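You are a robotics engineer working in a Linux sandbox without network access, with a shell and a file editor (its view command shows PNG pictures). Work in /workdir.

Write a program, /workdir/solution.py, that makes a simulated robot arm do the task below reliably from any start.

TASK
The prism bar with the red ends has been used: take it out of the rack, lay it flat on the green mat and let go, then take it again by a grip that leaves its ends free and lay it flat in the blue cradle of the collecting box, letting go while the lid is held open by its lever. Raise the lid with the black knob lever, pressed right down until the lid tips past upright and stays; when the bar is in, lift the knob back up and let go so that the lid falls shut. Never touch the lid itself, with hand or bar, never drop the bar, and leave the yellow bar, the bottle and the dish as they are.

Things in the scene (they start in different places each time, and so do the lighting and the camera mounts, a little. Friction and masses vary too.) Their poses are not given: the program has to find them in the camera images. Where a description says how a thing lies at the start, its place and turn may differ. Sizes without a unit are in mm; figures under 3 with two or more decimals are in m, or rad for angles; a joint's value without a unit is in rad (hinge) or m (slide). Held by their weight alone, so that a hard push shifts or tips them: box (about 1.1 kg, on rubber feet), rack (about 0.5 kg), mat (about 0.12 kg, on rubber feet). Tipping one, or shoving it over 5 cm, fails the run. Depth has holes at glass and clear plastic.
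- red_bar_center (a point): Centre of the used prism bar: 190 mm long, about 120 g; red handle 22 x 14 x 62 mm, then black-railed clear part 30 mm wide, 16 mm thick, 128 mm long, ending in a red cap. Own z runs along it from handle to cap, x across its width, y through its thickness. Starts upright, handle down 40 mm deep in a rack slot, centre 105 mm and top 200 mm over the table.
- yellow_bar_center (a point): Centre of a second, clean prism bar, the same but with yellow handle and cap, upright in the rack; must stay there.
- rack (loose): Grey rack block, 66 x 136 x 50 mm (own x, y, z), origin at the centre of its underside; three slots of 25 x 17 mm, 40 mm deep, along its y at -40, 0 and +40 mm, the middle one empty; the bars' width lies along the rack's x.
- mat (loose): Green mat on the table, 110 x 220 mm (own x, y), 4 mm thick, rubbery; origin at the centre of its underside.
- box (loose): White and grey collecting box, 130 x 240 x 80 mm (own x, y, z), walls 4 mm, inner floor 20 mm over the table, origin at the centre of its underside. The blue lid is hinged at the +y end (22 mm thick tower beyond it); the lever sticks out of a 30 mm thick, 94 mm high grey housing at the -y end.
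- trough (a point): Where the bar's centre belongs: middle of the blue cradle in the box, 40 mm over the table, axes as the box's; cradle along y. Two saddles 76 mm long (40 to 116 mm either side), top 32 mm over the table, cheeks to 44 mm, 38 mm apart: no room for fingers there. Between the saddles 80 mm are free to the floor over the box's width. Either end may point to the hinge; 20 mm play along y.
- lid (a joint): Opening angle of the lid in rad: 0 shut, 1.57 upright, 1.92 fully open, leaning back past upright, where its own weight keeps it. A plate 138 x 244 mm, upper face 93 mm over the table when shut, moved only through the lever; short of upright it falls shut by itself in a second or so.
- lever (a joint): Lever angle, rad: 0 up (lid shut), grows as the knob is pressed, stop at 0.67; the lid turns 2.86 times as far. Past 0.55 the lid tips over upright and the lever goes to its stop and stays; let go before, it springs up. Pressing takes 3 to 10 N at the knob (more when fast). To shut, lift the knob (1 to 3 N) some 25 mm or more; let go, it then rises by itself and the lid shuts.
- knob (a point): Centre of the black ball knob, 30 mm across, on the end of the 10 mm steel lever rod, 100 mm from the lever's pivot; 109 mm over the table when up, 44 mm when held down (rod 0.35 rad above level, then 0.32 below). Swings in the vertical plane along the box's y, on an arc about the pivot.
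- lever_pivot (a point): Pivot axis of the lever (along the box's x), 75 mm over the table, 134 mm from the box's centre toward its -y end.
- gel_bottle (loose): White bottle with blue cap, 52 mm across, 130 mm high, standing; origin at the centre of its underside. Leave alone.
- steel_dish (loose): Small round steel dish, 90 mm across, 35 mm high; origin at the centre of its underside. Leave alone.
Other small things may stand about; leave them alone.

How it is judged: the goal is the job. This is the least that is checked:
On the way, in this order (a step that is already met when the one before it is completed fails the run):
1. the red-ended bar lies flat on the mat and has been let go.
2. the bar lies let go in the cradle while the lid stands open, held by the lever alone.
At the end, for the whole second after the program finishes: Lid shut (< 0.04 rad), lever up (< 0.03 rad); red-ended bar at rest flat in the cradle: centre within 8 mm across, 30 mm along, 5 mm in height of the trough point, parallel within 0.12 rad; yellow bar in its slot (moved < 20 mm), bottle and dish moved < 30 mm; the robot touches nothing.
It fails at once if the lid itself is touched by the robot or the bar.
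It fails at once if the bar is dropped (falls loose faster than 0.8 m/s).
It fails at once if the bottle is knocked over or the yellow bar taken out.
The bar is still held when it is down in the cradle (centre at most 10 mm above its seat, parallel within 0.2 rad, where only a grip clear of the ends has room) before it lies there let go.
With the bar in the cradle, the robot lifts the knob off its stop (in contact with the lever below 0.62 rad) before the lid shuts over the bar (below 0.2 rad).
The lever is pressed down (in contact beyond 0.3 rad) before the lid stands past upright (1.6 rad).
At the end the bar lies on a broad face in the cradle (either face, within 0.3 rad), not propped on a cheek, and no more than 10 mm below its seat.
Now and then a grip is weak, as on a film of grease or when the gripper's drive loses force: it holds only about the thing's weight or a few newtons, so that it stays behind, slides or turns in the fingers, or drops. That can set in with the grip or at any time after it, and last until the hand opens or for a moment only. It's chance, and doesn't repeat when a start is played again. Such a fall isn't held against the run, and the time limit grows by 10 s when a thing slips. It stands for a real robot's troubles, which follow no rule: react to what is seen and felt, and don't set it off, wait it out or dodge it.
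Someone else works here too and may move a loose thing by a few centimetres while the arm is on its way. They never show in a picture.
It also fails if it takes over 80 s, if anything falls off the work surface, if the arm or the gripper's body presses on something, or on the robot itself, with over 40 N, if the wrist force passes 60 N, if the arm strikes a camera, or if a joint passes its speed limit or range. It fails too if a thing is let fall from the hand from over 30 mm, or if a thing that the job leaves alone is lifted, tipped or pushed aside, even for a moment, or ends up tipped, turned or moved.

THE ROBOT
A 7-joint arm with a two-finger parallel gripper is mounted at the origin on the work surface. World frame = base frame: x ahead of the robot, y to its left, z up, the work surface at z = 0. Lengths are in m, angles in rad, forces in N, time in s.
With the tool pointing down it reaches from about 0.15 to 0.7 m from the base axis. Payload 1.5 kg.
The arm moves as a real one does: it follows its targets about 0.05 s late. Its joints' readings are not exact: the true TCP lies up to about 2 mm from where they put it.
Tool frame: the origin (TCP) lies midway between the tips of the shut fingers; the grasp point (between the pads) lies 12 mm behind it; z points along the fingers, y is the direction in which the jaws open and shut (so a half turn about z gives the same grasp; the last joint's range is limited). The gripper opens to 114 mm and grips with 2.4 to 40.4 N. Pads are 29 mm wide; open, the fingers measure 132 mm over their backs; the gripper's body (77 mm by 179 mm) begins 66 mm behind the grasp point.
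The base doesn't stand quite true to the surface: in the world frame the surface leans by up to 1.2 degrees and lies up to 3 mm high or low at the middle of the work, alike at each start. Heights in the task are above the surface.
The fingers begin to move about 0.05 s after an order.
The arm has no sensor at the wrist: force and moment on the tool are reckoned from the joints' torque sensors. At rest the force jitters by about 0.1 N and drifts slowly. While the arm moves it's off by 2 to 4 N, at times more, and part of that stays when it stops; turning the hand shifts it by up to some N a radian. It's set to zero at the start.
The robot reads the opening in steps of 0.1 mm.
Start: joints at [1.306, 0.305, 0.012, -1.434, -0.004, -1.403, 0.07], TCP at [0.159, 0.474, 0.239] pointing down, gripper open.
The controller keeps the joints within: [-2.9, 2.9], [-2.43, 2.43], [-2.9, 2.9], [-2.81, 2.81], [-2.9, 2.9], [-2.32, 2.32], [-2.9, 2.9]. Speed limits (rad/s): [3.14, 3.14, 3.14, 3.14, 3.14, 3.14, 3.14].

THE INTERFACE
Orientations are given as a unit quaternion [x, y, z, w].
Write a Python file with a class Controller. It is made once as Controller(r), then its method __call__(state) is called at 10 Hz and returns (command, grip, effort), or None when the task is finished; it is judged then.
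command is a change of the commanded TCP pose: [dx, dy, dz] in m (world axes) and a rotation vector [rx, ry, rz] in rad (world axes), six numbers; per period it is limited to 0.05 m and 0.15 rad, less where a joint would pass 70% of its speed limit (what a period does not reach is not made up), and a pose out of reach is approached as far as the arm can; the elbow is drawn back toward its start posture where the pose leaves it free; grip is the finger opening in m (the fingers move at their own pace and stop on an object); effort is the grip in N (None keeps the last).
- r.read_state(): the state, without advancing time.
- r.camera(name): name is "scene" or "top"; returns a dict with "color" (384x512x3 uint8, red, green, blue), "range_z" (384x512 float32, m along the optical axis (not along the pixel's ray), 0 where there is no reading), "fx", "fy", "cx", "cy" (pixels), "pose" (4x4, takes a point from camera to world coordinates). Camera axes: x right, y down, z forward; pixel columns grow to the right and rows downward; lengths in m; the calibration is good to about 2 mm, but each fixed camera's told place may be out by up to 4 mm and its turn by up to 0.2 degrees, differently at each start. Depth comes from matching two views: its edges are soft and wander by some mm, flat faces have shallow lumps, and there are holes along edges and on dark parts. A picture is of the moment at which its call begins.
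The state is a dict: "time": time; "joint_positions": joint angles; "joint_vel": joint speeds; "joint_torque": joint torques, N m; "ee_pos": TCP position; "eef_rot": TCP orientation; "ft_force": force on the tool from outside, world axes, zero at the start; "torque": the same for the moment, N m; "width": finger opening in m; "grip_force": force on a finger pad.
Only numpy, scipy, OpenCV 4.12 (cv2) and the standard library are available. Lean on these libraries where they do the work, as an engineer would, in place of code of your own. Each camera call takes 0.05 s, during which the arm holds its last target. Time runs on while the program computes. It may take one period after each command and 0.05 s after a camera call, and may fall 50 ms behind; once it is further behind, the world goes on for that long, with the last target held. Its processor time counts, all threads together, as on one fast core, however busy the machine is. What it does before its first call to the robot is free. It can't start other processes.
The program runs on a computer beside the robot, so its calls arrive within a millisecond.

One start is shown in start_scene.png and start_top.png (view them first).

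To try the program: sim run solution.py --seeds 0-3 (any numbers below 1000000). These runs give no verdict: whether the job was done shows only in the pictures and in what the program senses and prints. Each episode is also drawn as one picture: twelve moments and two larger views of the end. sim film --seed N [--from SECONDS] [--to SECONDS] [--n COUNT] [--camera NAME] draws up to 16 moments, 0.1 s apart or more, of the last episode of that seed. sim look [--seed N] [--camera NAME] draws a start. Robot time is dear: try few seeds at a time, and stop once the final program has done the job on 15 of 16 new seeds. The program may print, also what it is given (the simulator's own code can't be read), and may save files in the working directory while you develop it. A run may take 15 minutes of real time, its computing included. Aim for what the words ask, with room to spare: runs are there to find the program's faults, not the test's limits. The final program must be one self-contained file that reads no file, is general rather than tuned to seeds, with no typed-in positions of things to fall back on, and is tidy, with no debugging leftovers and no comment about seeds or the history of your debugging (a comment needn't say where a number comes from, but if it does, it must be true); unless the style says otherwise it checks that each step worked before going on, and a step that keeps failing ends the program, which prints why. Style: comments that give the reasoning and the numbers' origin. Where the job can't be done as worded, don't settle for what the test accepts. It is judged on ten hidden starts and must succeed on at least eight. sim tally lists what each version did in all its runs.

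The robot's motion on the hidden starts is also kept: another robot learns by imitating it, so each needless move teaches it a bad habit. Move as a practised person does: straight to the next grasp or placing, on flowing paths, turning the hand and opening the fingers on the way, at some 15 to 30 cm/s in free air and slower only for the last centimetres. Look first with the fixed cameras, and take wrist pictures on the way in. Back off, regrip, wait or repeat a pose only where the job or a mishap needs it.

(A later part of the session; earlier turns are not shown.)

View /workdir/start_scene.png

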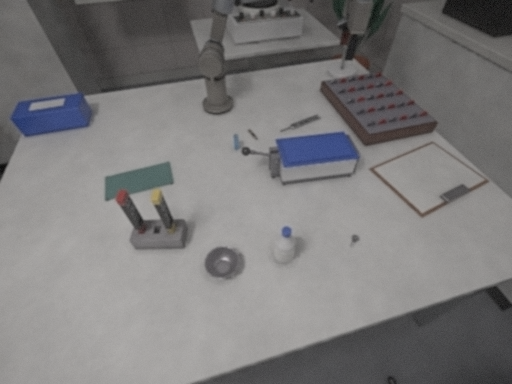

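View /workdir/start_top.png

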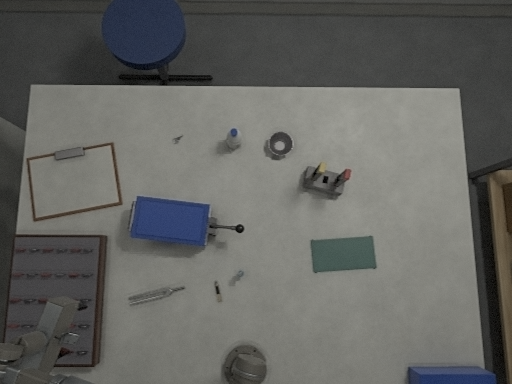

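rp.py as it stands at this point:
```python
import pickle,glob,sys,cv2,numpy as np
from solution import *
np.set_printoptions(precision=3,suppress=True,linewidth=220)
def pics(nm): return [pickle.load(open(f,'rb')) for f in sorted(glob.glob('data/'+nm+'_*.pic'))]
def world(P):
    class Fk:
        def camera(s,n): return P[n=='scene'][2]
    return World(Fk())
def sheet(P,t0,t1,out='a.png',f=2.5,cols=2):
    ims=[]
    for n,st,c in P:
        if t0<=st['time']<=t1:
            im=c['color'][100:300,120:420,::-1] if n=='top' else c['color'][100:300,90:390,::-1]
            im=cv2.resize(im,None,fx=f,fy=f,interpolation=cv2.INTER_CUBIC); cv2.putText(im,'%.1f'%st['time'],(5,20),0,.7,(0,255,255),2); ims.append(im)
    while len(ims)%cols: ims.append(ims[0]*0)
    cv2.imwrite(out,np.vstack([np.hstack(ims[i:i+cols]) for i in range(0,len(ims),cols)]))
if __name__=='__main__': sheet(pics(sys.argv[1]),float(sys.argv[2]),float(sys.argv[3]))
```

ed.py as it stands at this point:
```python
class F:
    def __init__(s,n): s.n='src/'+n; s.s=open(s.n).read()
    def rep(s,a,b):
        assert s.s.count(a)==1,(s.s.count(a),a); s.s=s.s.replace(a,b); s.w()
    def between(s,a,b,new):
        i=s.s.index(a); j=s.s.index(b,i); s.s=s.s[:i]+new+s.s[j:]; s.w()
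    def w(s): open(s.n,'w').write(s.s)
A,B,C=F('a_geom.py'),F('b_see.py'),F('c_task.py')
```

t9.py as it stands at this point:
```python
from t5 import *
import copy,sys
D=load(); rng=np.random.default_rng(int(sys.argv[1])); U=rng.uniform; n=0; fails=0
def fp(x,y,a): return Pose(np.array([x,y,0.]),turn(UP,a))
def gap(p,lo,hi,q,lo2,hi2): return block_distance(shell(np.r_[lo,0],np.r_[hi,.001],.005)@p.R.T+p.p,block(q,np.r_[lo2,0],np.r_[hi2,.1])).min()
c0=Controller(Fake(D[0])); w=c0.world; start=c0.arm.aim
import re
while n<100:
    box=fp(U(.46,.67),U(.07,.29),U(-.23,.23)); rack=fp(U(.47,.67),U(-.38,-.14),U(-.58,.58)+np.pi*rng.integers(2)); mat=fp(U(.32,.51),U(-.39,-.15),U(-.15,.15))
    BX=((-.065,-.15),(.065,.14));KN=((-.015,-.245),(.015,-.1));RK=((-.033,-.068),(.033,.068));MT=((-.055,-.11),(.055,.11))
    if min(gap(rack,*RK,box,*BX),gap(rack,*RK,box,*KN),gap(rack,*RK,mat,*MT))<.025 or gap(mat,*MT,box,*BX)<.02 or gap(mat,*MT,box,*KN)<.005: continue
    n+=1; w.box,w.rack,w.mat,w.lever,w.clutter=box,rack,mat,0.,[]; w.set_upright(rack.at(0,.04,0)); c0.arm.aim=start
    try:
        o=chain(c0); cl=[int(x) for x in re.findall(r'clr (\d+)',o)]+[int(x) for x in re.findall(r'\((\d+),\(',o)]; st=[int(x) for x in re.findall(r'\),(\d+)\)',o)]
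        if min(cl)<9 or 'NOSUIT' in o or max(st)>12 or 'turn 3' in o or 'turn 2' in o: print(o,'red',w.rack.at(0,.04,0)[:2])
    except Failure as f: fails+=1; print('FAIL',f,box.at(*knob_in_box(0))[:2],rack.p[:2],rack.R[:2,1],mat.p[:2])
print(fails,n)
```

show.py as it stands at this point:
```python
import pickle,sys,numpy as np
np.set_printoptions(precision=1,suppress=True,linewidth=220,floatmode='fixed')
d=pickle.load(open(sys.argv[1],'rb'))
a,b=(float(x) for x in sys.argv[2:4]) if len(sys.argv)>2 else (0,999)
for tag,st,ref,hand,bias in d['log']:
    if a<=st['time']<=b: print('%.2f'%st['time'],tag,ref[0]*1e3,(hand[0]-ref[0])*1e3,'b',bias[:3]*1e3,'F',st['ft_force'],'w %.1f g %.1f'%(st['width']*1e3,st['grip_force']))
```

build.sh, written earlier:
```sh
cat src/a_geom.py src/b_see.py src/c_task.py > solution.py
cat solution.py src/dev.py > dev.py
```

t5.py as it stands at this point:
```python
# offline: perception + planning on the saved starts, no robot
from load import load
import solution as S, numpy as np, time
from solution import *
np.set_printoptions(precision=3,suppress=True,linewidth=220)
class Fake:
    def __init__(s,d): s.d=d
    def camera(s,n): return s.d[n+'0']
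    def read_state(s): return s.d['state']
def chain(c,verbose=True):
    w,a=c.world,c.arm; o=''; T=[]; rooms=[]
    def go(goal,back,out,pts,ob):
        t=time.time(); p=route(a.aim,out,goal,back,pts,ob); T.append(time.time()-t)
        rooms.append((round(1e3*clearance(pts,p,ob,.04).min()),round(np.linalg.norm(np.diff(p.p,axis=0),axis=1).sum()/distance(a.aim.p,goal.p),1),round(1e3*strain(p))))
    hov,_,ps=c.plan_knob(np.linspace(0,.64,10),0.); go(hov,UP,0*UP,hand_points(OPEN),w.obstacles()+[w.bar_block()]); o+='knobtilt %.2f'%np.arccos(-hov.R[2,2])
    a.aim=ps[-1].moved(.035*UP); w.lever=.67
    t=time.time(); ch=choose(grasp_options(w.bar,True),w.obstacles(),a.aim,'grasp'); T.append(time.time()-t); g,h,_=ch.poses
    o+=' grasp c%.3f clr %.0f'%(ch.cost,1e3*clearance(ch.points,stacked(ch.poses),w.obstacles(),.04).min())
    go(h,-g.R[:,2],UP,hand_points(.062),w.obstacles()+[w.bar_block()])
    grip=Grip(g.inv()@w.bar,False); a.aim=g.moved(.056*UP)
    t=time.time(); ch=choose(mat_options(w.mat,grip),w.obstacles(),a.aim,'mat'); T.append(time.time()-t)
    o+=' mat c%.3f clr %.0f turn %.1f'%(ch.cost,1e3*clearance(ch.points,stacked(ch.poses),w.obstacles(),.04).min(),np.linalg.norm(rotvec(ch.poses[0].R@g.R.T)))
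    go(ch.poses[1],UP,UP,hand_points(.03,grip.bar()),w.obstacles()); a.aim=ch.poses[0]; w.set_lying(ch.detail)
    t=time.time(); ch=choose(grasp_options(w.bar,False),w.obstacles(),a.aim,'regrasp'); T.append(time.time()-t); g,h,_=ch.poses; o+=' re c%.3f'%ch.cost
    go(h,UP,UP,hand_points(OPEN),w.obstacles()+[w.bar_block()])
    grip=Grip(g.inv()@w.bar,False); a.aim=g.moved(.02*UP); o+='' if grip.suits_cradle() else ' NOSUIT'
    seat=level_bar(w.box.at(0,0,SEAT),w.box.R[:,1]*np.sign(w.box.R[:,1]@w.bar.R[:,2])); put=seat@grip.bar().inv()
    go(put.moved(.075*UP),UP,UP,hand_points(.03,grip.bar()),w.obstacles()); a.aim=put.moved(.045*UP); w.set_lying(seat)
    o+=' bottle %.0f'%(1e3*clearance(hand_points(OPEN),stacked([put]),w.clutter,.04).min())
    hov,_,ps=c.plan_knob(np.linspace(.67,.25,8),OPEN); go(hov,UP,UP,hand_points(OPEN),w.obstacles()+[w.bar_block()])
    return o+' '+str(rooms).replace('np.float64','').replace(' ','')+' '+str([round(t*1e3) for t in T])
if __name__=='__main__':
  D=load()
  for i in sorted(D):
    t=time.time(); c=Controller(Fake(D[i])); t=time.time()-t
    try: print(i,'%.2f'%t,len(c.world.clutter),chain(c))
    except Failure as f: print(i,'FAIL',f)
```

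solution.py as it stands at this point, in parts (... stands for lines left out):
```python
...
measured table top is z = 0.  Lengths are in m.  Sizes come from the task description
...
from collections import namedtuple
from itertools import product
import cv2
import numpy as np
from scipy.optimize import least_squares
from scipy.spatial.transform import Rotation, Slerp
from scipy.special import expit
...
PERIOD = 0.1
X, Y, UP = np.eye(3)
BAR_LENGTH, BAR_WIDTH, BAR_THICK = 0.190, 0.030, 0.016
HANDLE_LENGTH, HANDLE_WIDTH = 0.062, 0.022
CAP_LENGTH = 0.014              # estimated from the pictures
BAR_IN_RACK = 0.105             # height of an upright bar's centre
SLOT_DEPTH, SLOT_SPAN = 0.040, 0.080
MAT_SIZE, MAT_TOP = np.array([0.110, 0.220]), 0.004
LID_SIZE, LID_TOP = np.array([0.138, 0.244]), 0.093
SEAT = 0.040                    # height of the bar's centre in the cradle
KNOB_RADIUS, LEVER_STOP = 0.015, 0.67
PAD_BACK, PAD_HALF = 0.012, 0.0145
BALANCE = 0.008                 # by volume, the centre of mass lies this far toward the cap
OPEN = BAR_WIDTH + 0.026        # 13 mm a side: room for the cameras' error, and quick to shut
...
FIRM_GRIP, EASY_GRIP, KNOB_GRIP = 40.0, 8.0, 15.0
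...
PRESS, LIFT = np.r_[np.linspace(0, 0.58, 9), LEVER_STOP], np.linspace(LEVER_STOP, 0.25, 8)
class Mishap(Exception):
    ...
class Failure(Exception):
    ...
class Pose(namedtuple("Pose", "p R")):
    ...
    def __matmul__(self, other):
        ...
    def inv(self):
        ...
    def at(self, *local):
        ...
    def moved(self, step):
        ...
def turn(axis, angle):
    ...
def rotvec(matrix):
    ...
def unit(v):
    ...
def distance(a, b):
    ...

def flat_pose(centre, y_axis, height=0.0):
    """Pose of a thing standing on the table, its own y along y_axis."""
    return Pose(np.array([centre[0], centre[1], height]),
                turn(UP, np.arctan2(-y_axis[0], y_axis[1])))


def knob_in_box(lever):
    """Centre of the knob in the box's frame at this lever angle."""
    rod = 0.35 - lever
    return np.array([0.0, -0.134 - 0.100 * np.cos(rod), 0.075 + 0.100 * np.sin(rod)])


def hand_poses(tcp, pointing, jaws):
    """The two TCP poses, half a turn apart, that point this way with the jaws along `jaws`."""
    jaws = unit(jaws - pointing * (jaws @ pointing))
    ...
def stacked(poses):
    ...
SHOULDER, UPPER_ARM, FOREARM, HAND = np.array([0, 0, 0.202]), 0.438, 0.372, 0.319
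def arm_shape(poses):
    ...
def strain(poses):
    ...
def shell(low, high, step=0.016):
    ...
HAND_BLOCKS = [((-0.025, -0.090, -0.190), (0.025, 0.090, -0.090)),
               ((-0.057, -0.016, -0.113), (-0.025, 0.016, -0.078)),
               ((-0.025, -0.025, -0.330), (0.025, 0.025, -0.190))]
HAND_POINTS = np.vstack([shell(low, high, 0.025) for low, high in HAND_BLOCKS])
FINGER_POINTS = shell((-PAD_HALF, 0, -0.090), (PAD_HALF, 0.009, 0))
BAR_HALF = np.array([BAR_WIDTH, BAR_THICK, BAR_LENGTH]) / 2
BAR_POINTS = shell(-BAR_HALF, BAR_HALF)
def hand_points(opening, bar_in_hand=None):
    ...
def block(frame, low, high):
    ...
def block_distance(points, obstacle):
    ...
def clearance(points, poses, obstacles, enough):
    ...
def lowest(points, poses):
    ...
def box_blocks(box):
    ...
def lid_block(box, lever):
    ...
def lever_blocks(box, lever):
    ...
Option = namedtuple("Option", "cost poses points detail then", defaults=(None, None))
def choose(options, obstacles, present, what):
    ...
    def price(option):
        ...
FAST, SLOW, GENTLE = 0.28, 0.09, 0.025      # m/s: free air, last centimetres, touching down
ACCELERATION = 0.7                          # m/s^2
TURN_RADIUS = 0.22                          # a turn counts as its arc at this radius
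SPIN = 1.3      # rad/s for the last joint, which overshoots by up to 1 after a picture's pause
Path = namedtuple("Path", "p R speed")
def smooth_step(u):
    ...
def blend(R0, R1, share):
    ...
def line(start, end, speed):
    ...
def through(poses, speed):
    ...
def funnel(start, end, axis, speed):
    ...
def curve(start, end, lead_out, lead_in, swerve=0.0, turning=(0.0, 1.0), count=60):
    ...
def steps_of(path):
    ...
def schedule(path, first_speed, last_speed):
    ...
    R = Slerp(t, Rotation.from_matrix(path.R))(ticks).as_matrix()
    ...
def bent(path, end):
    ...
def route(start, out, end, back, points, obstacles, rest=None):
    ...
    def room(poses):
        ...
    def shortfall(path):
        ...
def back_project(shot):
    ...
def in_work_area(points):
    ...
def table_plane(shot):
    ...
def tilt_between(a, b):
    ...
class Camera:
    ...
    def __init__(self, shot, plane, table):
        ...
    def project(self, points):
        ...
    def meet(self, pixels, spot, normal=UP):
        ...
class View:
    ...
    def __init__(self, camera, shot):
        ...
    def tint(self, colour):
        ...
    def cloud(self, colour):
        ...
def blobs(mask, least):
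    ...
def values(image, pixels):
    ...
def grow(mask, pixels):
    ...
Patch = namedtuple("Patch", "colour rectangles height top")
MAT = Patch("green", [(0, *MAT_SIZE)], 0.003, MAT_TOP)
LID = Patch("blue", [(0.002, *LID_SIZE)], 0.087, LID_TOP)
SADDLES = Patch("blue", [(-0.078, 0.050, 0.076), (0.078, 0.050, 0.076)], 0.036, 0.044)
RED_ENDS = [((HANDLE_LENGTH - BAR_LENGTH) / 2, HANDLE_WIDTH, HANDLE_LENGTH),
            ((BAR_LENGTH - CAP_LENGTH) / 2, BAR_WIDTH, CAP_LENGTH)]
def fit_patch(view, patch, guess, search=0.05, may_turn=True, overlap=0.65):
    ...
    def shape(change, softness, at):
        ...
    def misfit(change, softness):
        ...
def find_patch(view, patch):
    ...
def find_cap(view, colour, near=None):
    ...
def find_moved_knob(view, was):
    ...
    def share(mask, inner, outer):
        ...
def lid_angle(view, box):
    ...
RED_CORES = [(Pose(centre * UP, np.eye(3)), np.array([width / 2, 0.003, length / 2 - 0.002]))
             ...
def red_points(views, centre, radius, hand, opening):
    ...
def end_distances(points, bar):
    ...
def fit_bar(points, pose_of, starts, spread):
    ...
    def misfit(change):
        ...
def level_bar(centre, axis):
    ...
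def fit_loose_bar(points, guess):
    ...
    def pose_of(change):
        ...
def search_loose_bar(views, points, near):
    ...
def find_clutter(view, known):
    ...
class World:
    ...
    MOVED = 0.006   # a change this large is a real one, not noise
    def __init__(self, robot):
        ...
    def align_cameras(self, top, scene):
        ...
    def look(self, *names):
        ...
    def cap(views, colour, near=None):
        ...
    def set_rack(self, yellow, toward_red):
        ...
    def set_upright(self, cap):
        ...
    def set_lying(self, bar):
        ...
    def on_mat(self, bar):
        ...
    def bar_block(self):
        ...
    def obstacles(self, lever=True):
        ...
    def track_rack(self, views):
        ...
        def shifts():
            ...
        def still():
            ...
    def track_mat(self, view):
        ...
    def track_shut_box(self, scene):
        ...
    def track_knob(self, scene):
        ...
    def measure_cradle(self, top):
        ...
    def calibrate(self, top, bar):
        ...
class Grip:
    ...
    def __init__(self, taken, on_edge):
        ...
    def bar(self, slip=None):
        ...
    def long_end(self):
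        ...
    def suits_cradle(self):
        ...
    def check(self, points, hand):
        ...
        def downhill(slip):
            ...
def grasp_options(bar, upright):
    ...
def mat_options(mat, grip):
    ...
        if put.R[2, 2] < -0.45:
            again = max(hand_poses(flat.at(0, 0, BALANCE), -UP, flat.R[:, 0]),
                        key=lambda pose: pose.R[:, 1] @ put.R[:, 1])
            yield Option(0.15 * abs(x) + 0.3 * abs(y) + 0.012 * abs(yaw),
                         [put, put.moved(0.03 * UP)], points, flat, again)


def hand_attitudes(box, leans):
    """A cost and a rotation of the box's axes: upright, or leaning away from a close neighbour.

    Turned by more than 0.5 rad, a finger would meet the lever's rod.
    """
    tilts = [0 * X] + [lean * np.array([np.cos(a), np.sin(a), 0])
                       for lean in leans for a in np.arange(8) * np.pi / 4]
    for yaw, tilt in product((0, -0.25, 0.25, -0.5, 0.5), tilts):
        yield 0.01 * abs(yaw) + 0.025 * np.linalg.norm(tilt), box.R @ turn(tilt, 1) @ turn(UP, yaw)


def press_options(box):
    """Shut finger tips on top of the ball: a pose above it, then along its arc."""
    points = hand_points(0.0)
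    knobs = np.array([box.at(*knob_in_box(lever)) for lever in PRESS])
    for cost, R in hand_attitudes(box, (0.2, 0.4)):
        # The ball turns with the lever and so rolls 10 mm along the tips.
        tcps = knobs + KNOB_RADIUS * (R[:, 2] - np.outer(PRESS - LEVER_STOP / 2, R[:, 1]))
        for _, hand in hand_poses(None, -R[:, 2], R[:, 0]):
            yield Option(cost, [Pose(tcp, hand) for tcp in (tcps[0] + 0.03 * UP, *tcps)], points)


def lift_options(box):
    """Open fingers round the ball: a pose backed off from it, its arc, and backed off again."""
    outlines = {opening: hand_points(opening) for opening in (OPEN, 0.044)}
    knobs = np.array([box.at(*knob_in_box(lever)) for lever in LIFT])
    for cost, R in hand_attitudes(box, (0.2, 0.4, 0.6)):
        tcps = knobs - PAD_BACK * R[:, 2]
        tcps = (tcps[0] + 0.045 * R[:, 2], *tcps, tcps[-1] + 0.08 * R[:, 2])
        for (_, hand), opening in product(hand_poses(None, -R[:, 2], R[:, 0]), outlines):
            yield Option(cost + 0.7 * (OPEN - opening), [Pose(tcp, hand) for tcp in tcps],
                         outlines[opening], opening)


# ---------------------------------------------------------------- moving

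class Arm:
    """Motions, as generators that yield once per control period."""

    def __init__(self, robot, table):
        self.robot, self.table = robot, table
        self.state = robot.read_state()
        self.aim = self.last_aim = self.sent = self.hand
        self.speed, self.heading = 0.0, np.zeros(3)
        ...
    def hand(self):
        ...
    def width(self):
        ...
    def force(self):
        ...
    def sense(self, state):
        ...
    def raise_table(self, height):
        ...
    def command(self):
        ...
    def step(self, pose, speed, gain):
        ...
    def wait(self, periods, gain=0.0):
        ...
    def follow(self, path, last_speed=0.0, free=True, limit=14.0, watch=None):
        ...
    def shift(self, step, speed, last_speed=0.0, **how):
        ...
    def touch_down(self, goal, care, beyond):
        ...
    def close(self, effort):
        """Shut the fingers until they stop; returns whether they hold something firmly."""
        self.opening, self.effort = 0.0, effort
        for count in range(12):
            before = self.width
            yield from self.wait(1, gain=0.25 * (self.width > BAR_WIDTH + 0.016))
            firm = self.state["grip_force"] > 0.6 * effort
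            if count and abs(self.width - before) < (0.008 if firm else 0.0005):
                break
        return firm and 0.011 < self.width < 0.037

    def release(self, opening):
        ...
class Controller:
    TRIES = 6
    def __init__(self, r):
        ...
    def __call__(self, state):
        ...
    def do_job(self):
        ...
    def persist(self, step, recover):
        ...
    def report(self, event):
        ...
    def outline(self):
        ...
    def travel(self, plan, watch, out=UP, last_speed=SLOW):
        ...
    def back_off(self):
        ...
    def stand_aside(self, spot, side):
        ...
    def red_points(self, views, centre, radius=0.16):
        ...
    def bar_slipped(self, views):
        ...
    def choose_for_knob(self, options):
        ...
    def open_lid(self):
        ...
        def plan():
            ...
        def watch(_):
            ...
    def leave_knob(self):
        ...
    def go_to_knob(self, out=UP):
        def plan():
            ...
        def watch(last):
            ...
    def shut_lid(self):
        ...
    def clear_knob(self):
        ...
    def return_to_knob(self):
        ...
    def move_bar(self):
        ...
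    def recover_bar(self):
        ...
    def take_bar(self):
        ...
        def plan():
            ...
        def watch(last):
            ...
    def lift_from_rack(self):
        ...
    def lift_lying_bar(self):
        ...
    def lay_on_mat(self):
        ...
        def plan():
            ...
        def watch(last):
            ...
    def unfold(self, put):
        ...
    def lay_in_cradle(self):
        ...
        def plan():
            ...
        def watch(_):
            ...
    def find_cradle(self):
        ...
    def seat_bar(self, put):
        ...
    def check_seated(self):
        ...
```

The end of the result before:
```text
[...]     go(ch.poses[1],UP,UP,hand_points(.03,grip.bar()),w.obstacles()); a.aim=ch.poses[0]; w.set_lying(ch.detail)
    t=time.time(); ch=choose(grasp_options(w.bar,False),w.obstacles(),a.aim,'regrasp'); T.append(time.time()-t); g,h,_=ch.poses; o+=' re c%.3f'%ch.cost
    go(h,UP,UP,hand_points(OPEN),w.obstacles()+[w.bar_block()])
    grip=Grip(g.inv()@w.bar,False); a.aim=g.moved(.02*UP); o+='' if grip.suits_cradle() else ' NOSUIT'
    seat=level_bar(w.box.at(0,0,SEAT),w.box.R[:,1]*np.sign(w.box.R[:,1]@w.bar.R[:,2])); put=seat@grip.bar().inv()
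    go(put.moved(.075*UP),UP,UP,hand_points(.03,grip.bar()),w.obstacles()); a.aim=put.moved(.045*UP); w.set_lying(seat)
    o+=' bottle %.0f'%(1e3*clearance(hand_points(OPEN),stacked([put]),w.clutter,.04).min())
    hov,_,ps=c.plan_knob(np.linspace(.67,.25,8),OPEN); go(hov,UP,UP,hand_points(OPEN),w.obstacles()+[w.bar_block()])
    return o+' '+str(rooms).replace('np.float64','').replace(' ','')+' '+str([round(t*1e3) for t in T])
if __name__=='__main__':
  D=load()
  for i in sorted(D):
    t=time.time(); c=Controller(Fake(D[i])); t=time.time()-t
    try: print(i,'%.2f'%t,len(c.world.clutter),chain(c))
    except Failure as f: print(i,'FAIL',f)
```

```bash
cd /workdir && python3 - <<'E'
s=open('t5.py').read()
s=s.replace("hov,_,ps=c.plan_knob(np.linspace(0,.64,10),0.);","t=time.time(); ch=c.choose_for_knob(press_options(w.box)); T.append(time.time()-t); hov,*ps=ch.poses; o+='press clr %.0f '%(1e3*clearance(ch.points,stacked(ch.poses),w.obstacles(False)+[w.bar_block()],.04).min());")
s=s.replace("hov,_,ps=c.plan_knob(np.linspace(.67,.25,8),OPEN); go(hov,UP,","t=time.time(); ch=c.choose_for_knob(lift_options(w.box)); T.append(time.time()-t); hov=ch.poses[0]; o+=' lift tilt %.1f op %.0f clr %.0f '%(np.arccos(-hov.R[2,2]),ch.detail*1e3,1e3*clearance(ch.points,stacked(ch.poses),w.obstacles(False),.04).min()); go(hov,-hov.R[:,2],")
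open('t5.py','w').write(s)
s=open('t9.py').read()
s=s.replace("    BX=(","    rack=Pose(box.at(U(-.15,.15),U(-.36,-.2),0),rack.R)\n    if not(.45<rack.p[0]<.68 and rack.p[1]<-.04): continue\n    BX=(").replace("n<100","n<60")
s=s.replace("<.025 or","<.015 or gap(rack,*RK,box,*KN)>.04 or")
open('t18.py','w').write(s)
E
python3 t5.py | head -5; python3 - <<'E'
from t5 import *
from rp import pics
P=pics('e_0.3208')
class F:
    def camera(s,n): return P[n=='scene'][2]
    def read_state(s): return P[1][1]
print(chain(Controller(F())))
E
python3 t18.py 1
```

```text
0 0.16 7 press clr 40 knobtilt 0.00 grasp c0.000 clr 40 mat c0.000 clr 40 turn 1.6 re c0.000 bottle 25 lift tilt 0.0 op 56 clr 40  [(29,(1.0),0),(26,(1.1),0),(16,(1.1),0),(13,(1.8),0),(14,(1.1),0),(20,(1.2),0)] [12, 2, 2, 2, 17, 3, 7, 2, 7, 18, 7]
1 0.10 6 press clr 20 knobtilt 0.00 grasp c0.000 clr 40 mat c0.000 clr 40 turn 1.6 re c0.000 bottle 40 lift tilt 0.2 op 56 clr 21  [(28,(1.0),0),(21,(1.5),0),(16,(1.1),0),(13,(1.8),0),(14,(1.0),0),(20,(1.2),0)] [12, 2, 2, 65, 17, 3, 7, 2, 3, 47, 8]
2 0.13 6 press clr 40 knobtilt 0.00 grasp c0.000 clr 40 mat c0.000 clr 40 turn 1.6 re c0.000 bottle 40 lift tilt 0.0 op 56 clr 40  [(29,(1.0),0),(26,(1.1),0),(16,(1.2),0),(13,(1.8),0),(14,(1.1),0),(20,(1.2),0)] [14, 3, 4, 3, 22, 11, 9, 3, 10, 23, 8]
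3 0.12 7 press clr 40 knobtilt 0.00 grasp c0.000 clr 40 mat c0.000 clr 29 turn 1.6 re c0.000 bottle 40 lift tilt 0.0 op 56 clr 40  [(29,(1.0),0),(26,(1.1),0),(16,(1.1),0),(13,(1.8),0),(14,(1.1),0),(20,(1.2),0)] [13, 2, 3, 2, 19, 7, 8, 3, 9, 20, 7]
4 0.15 6 press clr 40 knobtilt 0.00 grasp c0.000 clr 40 mat c0.000 clr 20 turn 1.6 re c0.000 bottle 40 lift tilt 0.0 op 56 clr 40  [(29,(1.0),0),(20,(1.5),0),(16,(1.4),0),(13,(1.8),0),(14,(1.1),0),(20,(1.2),0)] [13, 2, 2, 71, 20, 34, 9, 3, 35, 22, 7]
press clr 19 knobtilt 0.20 grasp c0.000 clr 40 mat c0.000 clr 40 turn 1.6 re c0.000 bottle 40 lift tilt 0.4 op 44 clr 6  [(28,(1.0),0),(16,(2.1),0),(16,(1.1),0),(13,(1.8),0),(14,(1.1),0),(18,(1.2),0)] [36, 2, 4, 112, 18, 3, 8, 2, 53, 487, 11] red [ 0.546 -0.171]
press clr 25 knobtilt 0.40 grasp c0.005 clr 15 mat c0.002 clr 40 turn 1.6 re c0.000 bottle 40 lift tilt 0.4 op 44 clr 3  [(18,(1.0),0),(12,(2.1),0),(16,(1.1),0),(13,(1.4),0),(14,(1.0),0),(18,(1.2),0)] [50, 2, 4, 56, 18, 8, 7, 2, 5, 380, 8] red [ 0.664 -0.192]
press clr 17 knobtilt 0.00 grasp c0.005 clr 15 mat c0.000 clr 40 turn 3.1 re c0.000 bottle 40 lift tilt 0.0 op 56 clr 21  [(28,(1.0),0),(14,(1.8),0),(16,(1.1),0),(13,(1.4),0),(14,(1.1),0),(17,(1.2),0)] [15, 2, 6, 23, 29, 3, 7, 2, 54, 27, 6] red [ 0.638 -0.219]
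0 60
Traceback (most recent call last):
  File "<stdin>", line 7, in <module>
  File "/workdir/t5.py", line 30, in chain
    t=time.time(); ch=c.choose_for_knob(lift_options(w.box)); T.append(time.time()-t); hov=ch.poses[0]; o+=' lift tilt %.1f op %.0f clr %.0f '%(np.arccos(-hov.R[2,2]),ch.detail*1e3,1e3*clearance(ch.points,stacked(ch.poses),w.obstacles(False),.04).min()); go(hov,-hov.R[:,2],UP,hand_points(OPEN),w.obstacles()+[w.bar_block()])
                      ~~~~~~~~~~~~~~~~~^^^^^^^^^^^^^^^^^^^^^
  File "/workdir/solution.py", line 1254, in choose_for_knob
    return choose(options, obstacles, self.arm.aim, "work the knob")
  File "/workdir/solution.py", line 253, in choose
    raise Failure(f"no room or reach to {what}")
solution.Failure: no room or reach to work the knob
```

```bash
cd /workdir && cat > t19.py <<'E'
from t5 import *
from rp import pics
P=pics('e_0.3208')
class F:
    def camera(s,n): return P[n=='scene'][2]
    def read_state(s): return P[1][1]
c=Controller(F()); w=c.world; w.lever=.67
ob=w.obstacles(False)
print('rack',(w.box.inv()@w.rack).p,(w.box.inv()@w.rack).R[:,1],'yellow',(w.box.inv()@ob[1][0]).p,'knob',knob_in_box(.67))
for p,h in w.clutter: print((w.box.inv()@p).p,h)
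R=[]
for o in lift_options(w.box):
    cl=np.array([clearance(o.points,stacked(o.poses),[b],.04).min() for b in ob]); R.append((cl.min(),o.cost,o.detail,w.box.R.T@o.poses[0].R[:,2],w.box.R.T@o.poses[0].R[:,1],(cl*1e3).round(),strain(stacked(o.poses))))
R.sort(key=lambda r:-r[0])
for r in R[:8]: print(r)
E
python3 t19.py; python3 rp.py e_0.3208 0 0.3
```

View /workdir/a.png

```text
rack [ 0.059 -0.29   0.   ] [-0.115 -0.993  0.   ] yellow [ 0.064 -0.25   0.105] knob [ 0.    -0.229  0.044]
[-0.361  0.471  0.03 ] [0.144 0.156 0.03 ]
[ 0.205 -0.243  0.016] [0.044 0.047 0.016]
[ 0.201 -0.013  0.03 ] [0.027 0.036 0.03 ]
[-0.279 -0.139  0.03 ] [0.009 0.009 0.03 ]
[ 0.19  -0.013  0.056] [0.022 0.026 0.056]
[ 0.192 -0.011  0.065] [0.008 0.011 0.065]
(np.float64(0.002925656916380401), np.float64(0.028399999999999998), 0.044, array([ 0.565, -0.   , -0.825]), array([0.724, 0.479, 0.496]), array([ 3., 17., 40., 40., 40., 40., 40., 40., 40., 40., 40., 40., 40., 40., 40., 40., 40.]), np.float64(0.04364384633573135))
(np.float64(0.002925656916380401), np.float64(0.028399999999999998), 0.044, array([ 0.565, -0.   , -0.825]), array([-0.724, -0.479, -0.496]), array([ 3., 17., 40., 40., 40., 40., 40., 40., 40., 25., 40., 40., 40., 40., 40., 40., 40.]), np.float64(0.04364384633573135))
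(np.float64(0.002179544170005408), np.float64(0.025899999999999996), 0.044, array([ 0.565, -0.   , -0.825]), array([0.8  , 0.247, 0.547]), array([ 2., 15., 40., 40., 40., 40., 40., 40., 40., 40., 40., 40., 40., 40., 40., 40., 40.]), np.float64(0.04364384633573135))
(np.float64(0.002179544170005408), np.float64(0.025899999999999996), 0.044, array([ 0.565, -0.   , -0.825]), array([-0.8  , -0.247, -0.547]), array([ 2., 15., 40., 40., 40., 40., 40., 40., 40., 20., 40., 40., 40., 40., 40., 40., 40.]), np.float64(0.04364384633573135))
(np.float64(0.0018238366174004317), np.float64(0.028399999999999998), 0.044, array([ 0.565, -0.   , -0.825]), array([ 0.724, -0.479,  0.496]), array([ 2., 15., 40., 40., 40., 40., 40., 40., 40., 40., 40., 40., 40., 40., 40., 40., 40.]), np.float64(0.04364384633573135))
(np.float64(0.0018238366174004317), np.float64(0.028399999999999998), 0.044, array([ 0.565, -0.   , -0.825]), array([-0.724,  0.479, -0.496]), array([ 2., 15., 40., 40., 40., 40., 40., 40., 40., 24., 40., 40., 40., 40., 40., 40., 40.]), np.float64(0.04364384633573135))
(np.float64(0.0017723996607101689), np.float64(0.017499999999999998), 0.055999999999999994, array([ 0.565, -0.   , -0.825]), array([ 0.8  , -0.247,  0.547]), array([ 2., 13., 40., 40., 40., 40., 40., 40., 40., 40., 40., 40., 40., 40., 40., 40., 40.]), np.float64(0.04364384633573135))
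(np.float64(0.0017723996607101689), np.float64(0.017499999999999998), 0.055999999999999994, array([ 0.565, -0.   , -0.825]), array([-0.8  ,  0.247, -0.547]), array([ 2., 13., 40., 40., 40., 40., 40., 40., 40., 20., 40., 40., 40., 40., 40., 40., 40.]), np.float64(0.04364384633573135))
```

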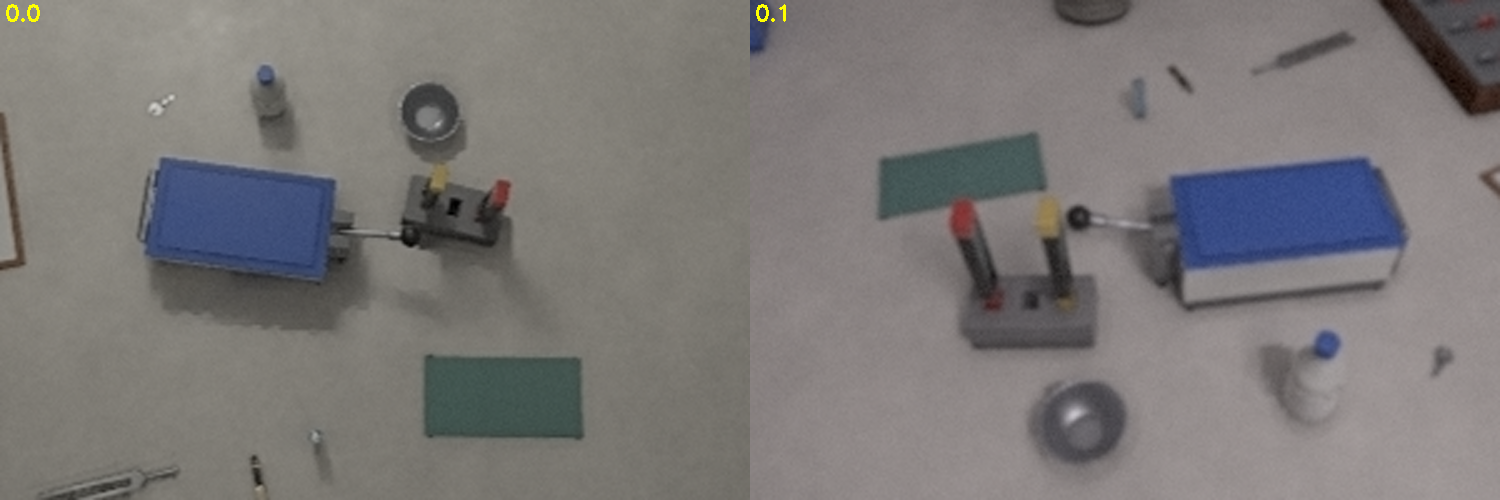

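```bash
cd /workdir && python3 - <<'E'
from ed import *
A.rep('''def knob_in_box(lever):
    """Centre of the knob in the box's frame at this lever angle."""
    rod = 0.35 - lever
    return np.array([0.0, -0.134 - 0.100 * np.cos(rod), 0.075 + 0.100 * np.sin(rod)])''','''def knob_in_box(lever, behind=0.0):
    """In the box's frame, the knob's centre at this lever angle, or a point of the rod behind it."""
    rod, radius = 0.35 - lever, 0.100 - behind
    return np.array([0.0, -0.134 - radius * np.cos(rod), 0.075 + radius * np.sin(rod)])''')
A.rep('''In the box's frame, the knob's centre at this lever angle, or a point of the rod behind it.''','''The knob's centre at this lever angle, or a point of the rod behind it (box frame).''')
C.rep('def hand_attitudes(box, leans):','def hand_attitudes(box):')
C.rep('for lean in leans for','for lean in (0.2, 0.4) for')
C.rep('hand_attitudes(box, (0.2, 0.4))','hand_attitudes(box)')
C.between('def lift_options(','# ---------------------------------------------------------------- moving','''def lift_options(box):
    """Open fingers round the ball: a pose backed off from it, its arc, and backed off again.

    Where the rack leaves no room beside the ball, they take the rod just behind it.
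    """
    attitudes = list(hand_attitudes(box))
    for penalty, behind, opening in ((0.0, 0.0, OPEN), (0.012, 0.038, 0.034)):
        points = hand_points(opening)
        spots = np.array([box.at(*knob_in_box(lever, behind)) for lever in LIFT])
        for cost, R in attitudes:
            tcps = spots - PAD_BACK * R[:, 2]
            tcps = (tcps[0] + 0.045 * R[:, 2], *tcps, tcps[-1] + 0.08 * R[:, 2])
            for _, hand in hand_poses(None, -R[:, 2], R[:, 0]):
                yield Option(cost + penalty, [Pose(tcp, hand) for tcp in tcps], points, opening)


''')
C.rep('return firm and 0.011 < self.width < 0.037','return firm and 0.008 < self.width < 0.037')
E
sh build.sh; python3 t19.py | tail -8 | head -2 | cut -c1-250; python3 t18.py 1; python3 t18.py 2;python3 t9.py 7 | cut -c1-260; python3 t5.py | grep -o 'lift tilt [^[]*' | sort | uniq -c
```

```text
(np.float64(0.019277968411460032), np.float64(0.0245), 0.034, array([ 0.389, -0.   , -0.921]), array([0.892, 0.247, 0.377]), array([19., 40., 40., 40., 40., 40., 40., 40., 40., 22., 40., 40., 40., 40., 40., 40., 40.]), np.float64(0.009584954773742122
(np.float64(0.018579087928170118), np.float64(0.019500000000000003), 0.034, array([ 0.14,  0.14, -0.98]), array([0.957, 0.235, 0.171]), array([19., 19., 40., 40., 40., 40., 40., 40., 40., 21., 40., 40., 40., 40., 40., 40., 40.]), 0.0)
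press clr 17 knobtilt 0.00 grasp c0.005 clr 15 mat c0.000 clr 40 turn 3.1 re c0.000 bottle 40 lift tilt 0.0 op 56 clr 21  [(28,(1.0),0),(14,(1.8),0),(16,(1.1),0),(13,(1.4),0),(14,(1.1),0),(17,(1.2),0)] [16, 2, 7, 24, 30, 3, 7, 2, 51, 28, 6] red [ 0.638 -0.219]
0 60
press clr 9 knobtilt 0.40 grasp c0.000 clr 40 mat c0.000 clr 40 turn 1.6 re c0.000 bottle 40 lift tilt 0.2 op 34 clr 5  [(9,(1.0),0),(7,(2.6),0),(16,(1.1),0),(13,(1.8),0),(14,(1.1),0),(17,(1.3),0)] [176, 23, 5, 203, 23, 3, 8, 2, 12, 309, 7] red [ 0.604 -0.198]
FAIL no clear way for the hand [ 0.5 -0. ] [ 0.455 -0.109] [0.054 0.999] [ 0.464 -0.314]
1 60
FAIL no room or reach to grasp [0.631 0.035] [ 0.653 -0.369] [-0.518 -0.855] [ 0.324 -0.329]
FAIL no room or reach to mat [0.62  0.041] [ 0.533 -0.372] [ 0.375 -0.927] [ 0.494 -0.152]
press clr 40 knobtilt 0.00 grasp c0.015 clr 10 mat c0.000 clr 40 turn 1.7 re c0.000 bottle 40 lift tilt 0.0 op 56 clr 40  [(29,(1.0),0),(28,(1.2),20),(16,(1.1),18),(13,(1.3),0),(14,(1.0),0),(20,(1.2),0)] [13, 2, 11, 6, 17, 16, 7, 2, 4, 19, 7] red [ 0.676 -0.31
press clr 40 knobtilt 0.00 grasp c0.001 clr 40 mat c0.000 clr 40 turn 1.6 re c0.000 bottle 40 lift tilt 0.0 op 56 clr 40  [(29,(1.0),0),(23,(1.0),20),(16,(1.1),15),(11,(1.8),0),(14,(1.1),0),(20,(1.2),0)] [16, 3, 11, 3, 24, 8, 9, 3, 8, 22, 7] red [ 0.666 -0.324
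FAIL no room or reach to grasp [0.557 0.021] [ 0.663 -0.312] [0.419 0.908] [ 0.376 -0.187]
3 100
      1 lift tilt 0.0 op 56 clr 14  
      1 lift tilt 0.0 op 56 clr 31  
      1 lift tilt 0.0 op 56 clr 37  
     20 lift tilt 0.0 op 56 clr 40  
      1 lift tilt 0.2 op 56 clr 21
```

```bash
cd /workdir && cat > t20.py <<'E'
from t5 import *
from rp import pics,world
import glob
Ws=[Controller(Fake(d)).world for d in load().values()]+[world(pics(f[5:-4])) for f in glob.glob('data/e_*.pkl')]
a=np.array([[*w.bar.p[:2],np.hypot(*w.bar.p[:2]),*w.rack.p[:2],np.hypot(*w.rack.p[:2]),*w.mat.p[:2]] for w in Ws]); a=np.unique(a.round(2),axis=0)
print(len(a),a.min(0),a.max(0)); print(a[np.argsort(-a[:,5])[:6]]); print(a[np.argsort(-a[:,6])[:8]])
E
python3 t20.py; for s in 11 12 13; do python3 t9.py $s | grep -E "FAIL|^[0-9]+ 100"; done
```

```bash
cd /workdir && sim run dev.py --seeds 204 2>&1; sim film --seed 204 --from 20 --to 24.5 --n 12
```

```text
42 [ 0.49 -0.4   0.52  0.48 -0.38  0.51  0.33 -0.42] [ 0.67 -0.13  0.71  0.67 -0.15  0.71  0.5  -0.16]
[[ 0.64 -0.29  0.71  0.66 -0.26  0.71  0.37 -0.39]
 [ 0.67 -0.22  0.7   0.66 -0.26  0.71  0.49 -0.19]
 [ 0.63 -0.27  0.69  0.64 -0.31  0.71  0.5  -0.22]
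 [ 0.61 -0.37  0.71  0.61 -0.33  0.7   0.39 -0.35]
 [ 0.65 -0.18  0.67  0.67 -0.21  0.7   0.42 -0.35]
 [ 0.64 -0.2   0.68  0.66 -0.24  0.7   0.44 -0.35]]
[[ 0.63 -0.27  0.69  0.64 -0.31  0.71  0.5  -0.22]
 [ 0.62 -0.3   0.69  0.62 -0.26  0.67  0.49 -0.29]
 [ 0.67 -0.22  0.7   0.66 -0.26  0.71  0.49 -0.19]
 [ 0.62 -0.32  0.7   0.63 -0.28  0.69  0.48 -0.3 ]
 [ 0.62 -0.23  0.66  0.62 -0.19  0.65  0.47 -0.26]
 [ 0.64 -0.25  0.69  0.63 -0.22  0.66  0.47 -0.21]
 [ 0.63 -0.2   0.66  0.64 -0.16  0.66  0.46 -0.3 ]
 [ 0.61 -0.33  0.69  0.62 -0.29  0.69  0.46 -0.21]]
FAIL no room or reach to grasp [0.478 0.016] [ 0.663 -0.377] [-0.47  -0.883] [ 0.369 -0.293]
1 100
FAIL no room or reach to grasp [0.475 0.033] [ 0.655 -0.352] [0.5   0.866] [ 0.417 -0.17 ]
1 100
0 100
```

```text
seed 204: ran (40.23 s, 0.47 s of it while the program computed)
  peaks (forces smoothed over 0.04 s; joint_speed as a share of its limit): {'wrist_N': 16.01, 'joint_speed': 0.52}
  printed:
    /workdir/data/e_0.3208
    touch +4.2
    table +4.2
    touch +2.7
    touch -1.0
    22.3 s: the lid is still open
    25.6 s: the lid is still open
    28.9 s: the lid is still open
    32.1 s: the lid is still open
    35.5 s: the lid is still open
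    38.9 s: the lid is still open
    Giving up: shut_lid went wrong 6 times
seed 204 drawn, picture: /workdir/pics/film_97_204.png
1 run
picture: /workdir/pics/part_6_204.png
```

View /workdir/pics/part_6_204.png

```bash
cd /workdir && python3 show.py data/e_0.3208.pkl 19.4 23 | cut -c1-170
```

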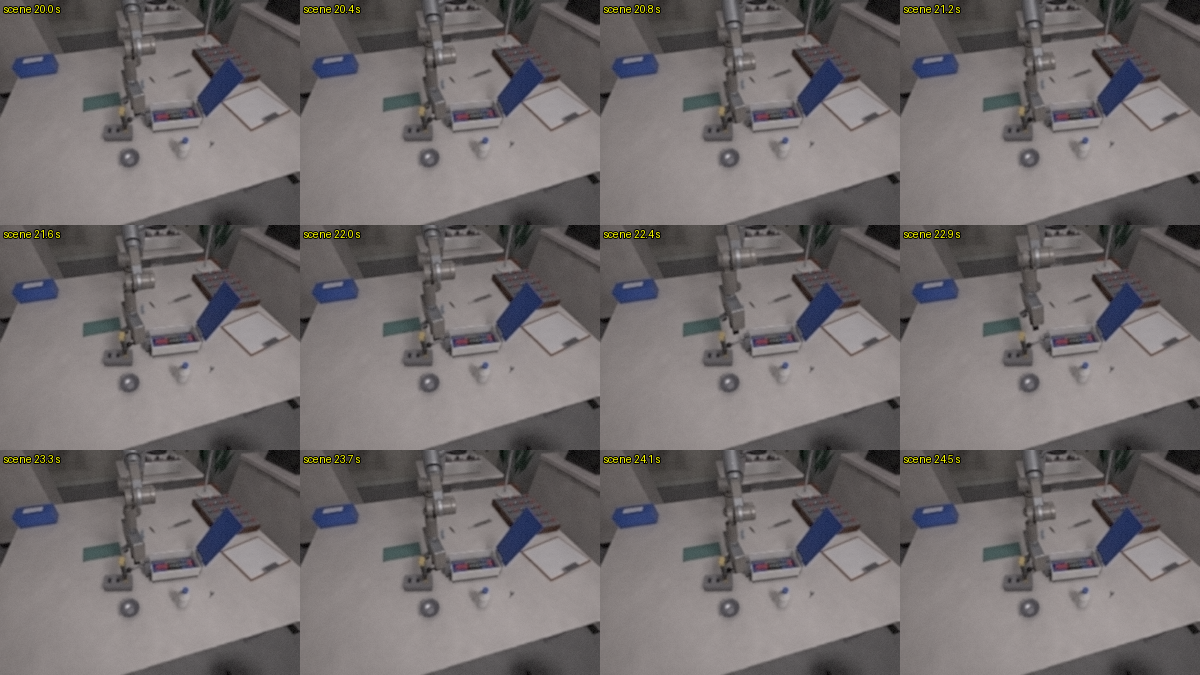

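```text
19.53 lay_in_cradle/go_to_knob/travel/follow 0ms [579.4 -14.9 144.8] [ 4.7 10.6  2.1] b [-1.1  0.7 -1.9] F [0.2 2.2 0.3] w 34.0 g 0.0
19.63 lay_in_cradle/go_to_knob/travel/follow 0ms [576.4 -38.9 140.5] [ 4.5 12.3  4.8] b [-1.3  0.5 -2.1] F [ 1.4 -0.8 -0.2] w 34.0 g 0.0
19.73 lay_in_cradle/go_to_knob/travel/follow 0ms [574.4 -55.7 131.4] [2.7 0.9 9.4] b [-1.4  0.8 -2.4] F [ 1.6 -2.9  1.4] w 34.0 g 0.0
19.83 lay_in_cradle/go_to_knob/travel/follow 0ms [573.0 -66.8 118.0] [ 1.7 -1.6 13.0] b [-1.4  1.1 -2.8] F [ 0.2 -1.6  1.3] w 34.0 g 0.0
19.93 lay_in_cradle/go_to_knob/travel/follow 0ms [572.3 -72.4 101.0] [ 2.2  0.1 14.3] b [-1.5  1.2 -3.1] F [0.7 0.3 0.6] w 34.0 g 0.0
20.03 lay_in_cradle/go_to_knob/travel/follow 32ms [572.2 -73.4  88.5] [ 1.1 -1.7 11.1] b [-1.8  1.7 -4.7] F [-0.7 -1.7  1.4] w 34.0 g 0.0
20.23 follow 0ms [572.2 -73.4  80.0] [ 2.2 -0.4  6.7] b [-2.3  1.8 -5.5] F [ 0.3 -0.7  0.7] w 34.0 g 0.0
20.33 follow 1ms [572.2 -73.4  71.6] [1.0 1.8 3.3] b [-2.6  1.4 -5.5] F [ 0.3 -0.7  0.6] w 34.0 g 0.0
20.43 follow 1ms [572.2 -73.4  63.1] [-2.0  0.8  1.6] b [-2.1  1.2 -5.0] F [-1.0 -0.1  1.2] w 34.0 g 0.0
20.53 follow 0ms [572.2 -73.4  54.6] [-1.2 -0.1  1.4] b [-1.8  1.2 -4.5] F [-0.4 -0.3  0.6] w 34.0 g 0.0
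20.63 follow 0ms [572.2 -73.4  46.6] [-0.9 -0.3  1.5] b [-1.6  1.3 -4.1] F [-0.3 -0.5  2.0] w 34.0 g 0.0
20.73 follow 0ms [572.2 -73.4  43.5] [-0.9 -0.1 -0.8] b [-1.3  1.3 -3.6] F [ 1.0 -0.3 -0.2] w 34.0 g 0.0
20.83 close/wait 1ms [572.2 -73.4  43.5] [-0.8 -0.2 -1.7] b [-1.3  1.3 -3.6] F [ 1.2 -0.6  0.5] w 31.5 g 0.0
20.93 close/wait 0ms [572.2 -73.4  43.5] [-0.8 -0.2 -1.6] b [-1.3  1.3 -3.6] F [ 1.6 -0.4  0.1] w 21.7 g 0.0
21.03 close/wait 0ms [572.2 -73.4  43.5] [-2.2 -0.5 -1.7] b [-1.3  1.3 -3.6] F [ 0.5 -0.7  2.4] w 14.6 g 13.3
21.13 follow 0ms [572.1 -74.5  47.2] [-2.1  0.6 -5.5] b [-1.3  1.3 -3.6] F [ 1.3 -0.9 -0.1] w 14.8 g 13.7
21.23 follow 0ms [571.9 -76.1  56.2] [ -2.2   2.6 -12.1] b [-1.3  1.3 -3.6] F [ 2.6  1.1 -6.2] w 14.9 g 13.6
21.33 follow 0ms [571.8 -76.4  65.3] [ -3.0   3.8 -11.4] b [-1.3  1.3 -3.6] F [ 2.9  2.7 -4.5] w 15.0 g 14.1
21.43 follow 0ms [571.9 -76.2  69.2] [-0.9  3.2 -6.1] b [-1.3  1.3 -3.6] F [ 0.8  2.0 -5.1] w 14.8 g 14.2
21.53 clear_knob/release/wait 0ms [571.9 -76.2  69.2] [ 0.5  1.6 -1.9] b [-1.3  1.3 -3.6] F [ 1.0  0.4 -0.4] w 17.0 g 0.0
21.63 clear_knob/release/wait 2ms [571.9 -76.2  69.2] [ 1.0 -2.2  0.8] b [-1.3  1.3 -3.6] F [ 0.7 -1.7 -0.3] w 26.8 g 0.0
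21.73 clear_knob/follow 0ms [571.9 -76.2  74.1] [-0.2 -3.5 -2.2] b [-1.3  2.2 -3.5] F [ 0.7 -0.6  0.8] w 33.0 g 0.0
21.83 clear_knob/follow 0ms [571.9 -76.2  82.5] [-1.7 -3.0 -4.2] b [-1.2  2.3 -3.5] F [ 0.1  0.3 -0.5] w 33.9 g 0.0
21.93 clear_knob/follow 0ms [571.9 -76.2  98.7] [-0.9 -1.9 -8.4] b [-1.2  2.4 -3.4] F [0.9 0.4 0.5] w 34.0 g 0.0
22.03 clear_knob/follow 0ms [571.9 -76.2 119.7] [ -0.6   0.0 -10.3] b [-1.1  2.4 -3.3] F [0.5 1.4 0.8] w 34.0 g 0.0
22.13 clear_knob/follow 0ms [571.9 -76.2 135.9] [-0.1 -1.1 -6.5] b [-1.1  2.5 -3.3] F [-0.5 -1.0  0.3] w 34.0 g 0.0
22.23 clear_knob/follow 1ms [571.9 -76.2 144.3] [ 0.1 -0.5 -2.3] b [-1.2  2.6 -3.6] F [ 0.0 -0.6  1.3] w 34.0 g 0.0
22.33 clear_knob/follow 155ms [571.9 -76.2 149.2] [-0.1  0.9 -1.9] b [-1.1  2.4 -3.6] F [ 0.8 -0.7 -1.1] w 34.0 g 0.0
22.61 go_to_knob/travel/follow 0ms [568.4 -75.7 148.5] [3.6 0.9 0.4] b [-1.7  2.1 -3.6] F [ 0.2 -1.9  0.1] w 34.0 g 0.0
22.71 go_to_knob/travel/follow 0ms [558.3 -74.2 146.0] [7.6 0.5 1.1] b [-1.9  2.0 -3.6] F [ 1.6 -0.3  0.5] w 34.0 g 0.0
22.81 go_to_knob/travel/follow 0ms [543.0 -71.8 140.3] [ 8.9 -1.0  2.7] b [-2.0  2.0 -3.6] F [ 1.5 -0.4  0.9] w 34.0 g 0.0
22.91 go_to_knob/travel/follow 0ms [533.8 -70.1 132.9] [ 4.2 -0.4  4.0] b [-2.1  2.0 -3.9] F [0.0 0.0 1.7] w 34.0 g 0.0
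```

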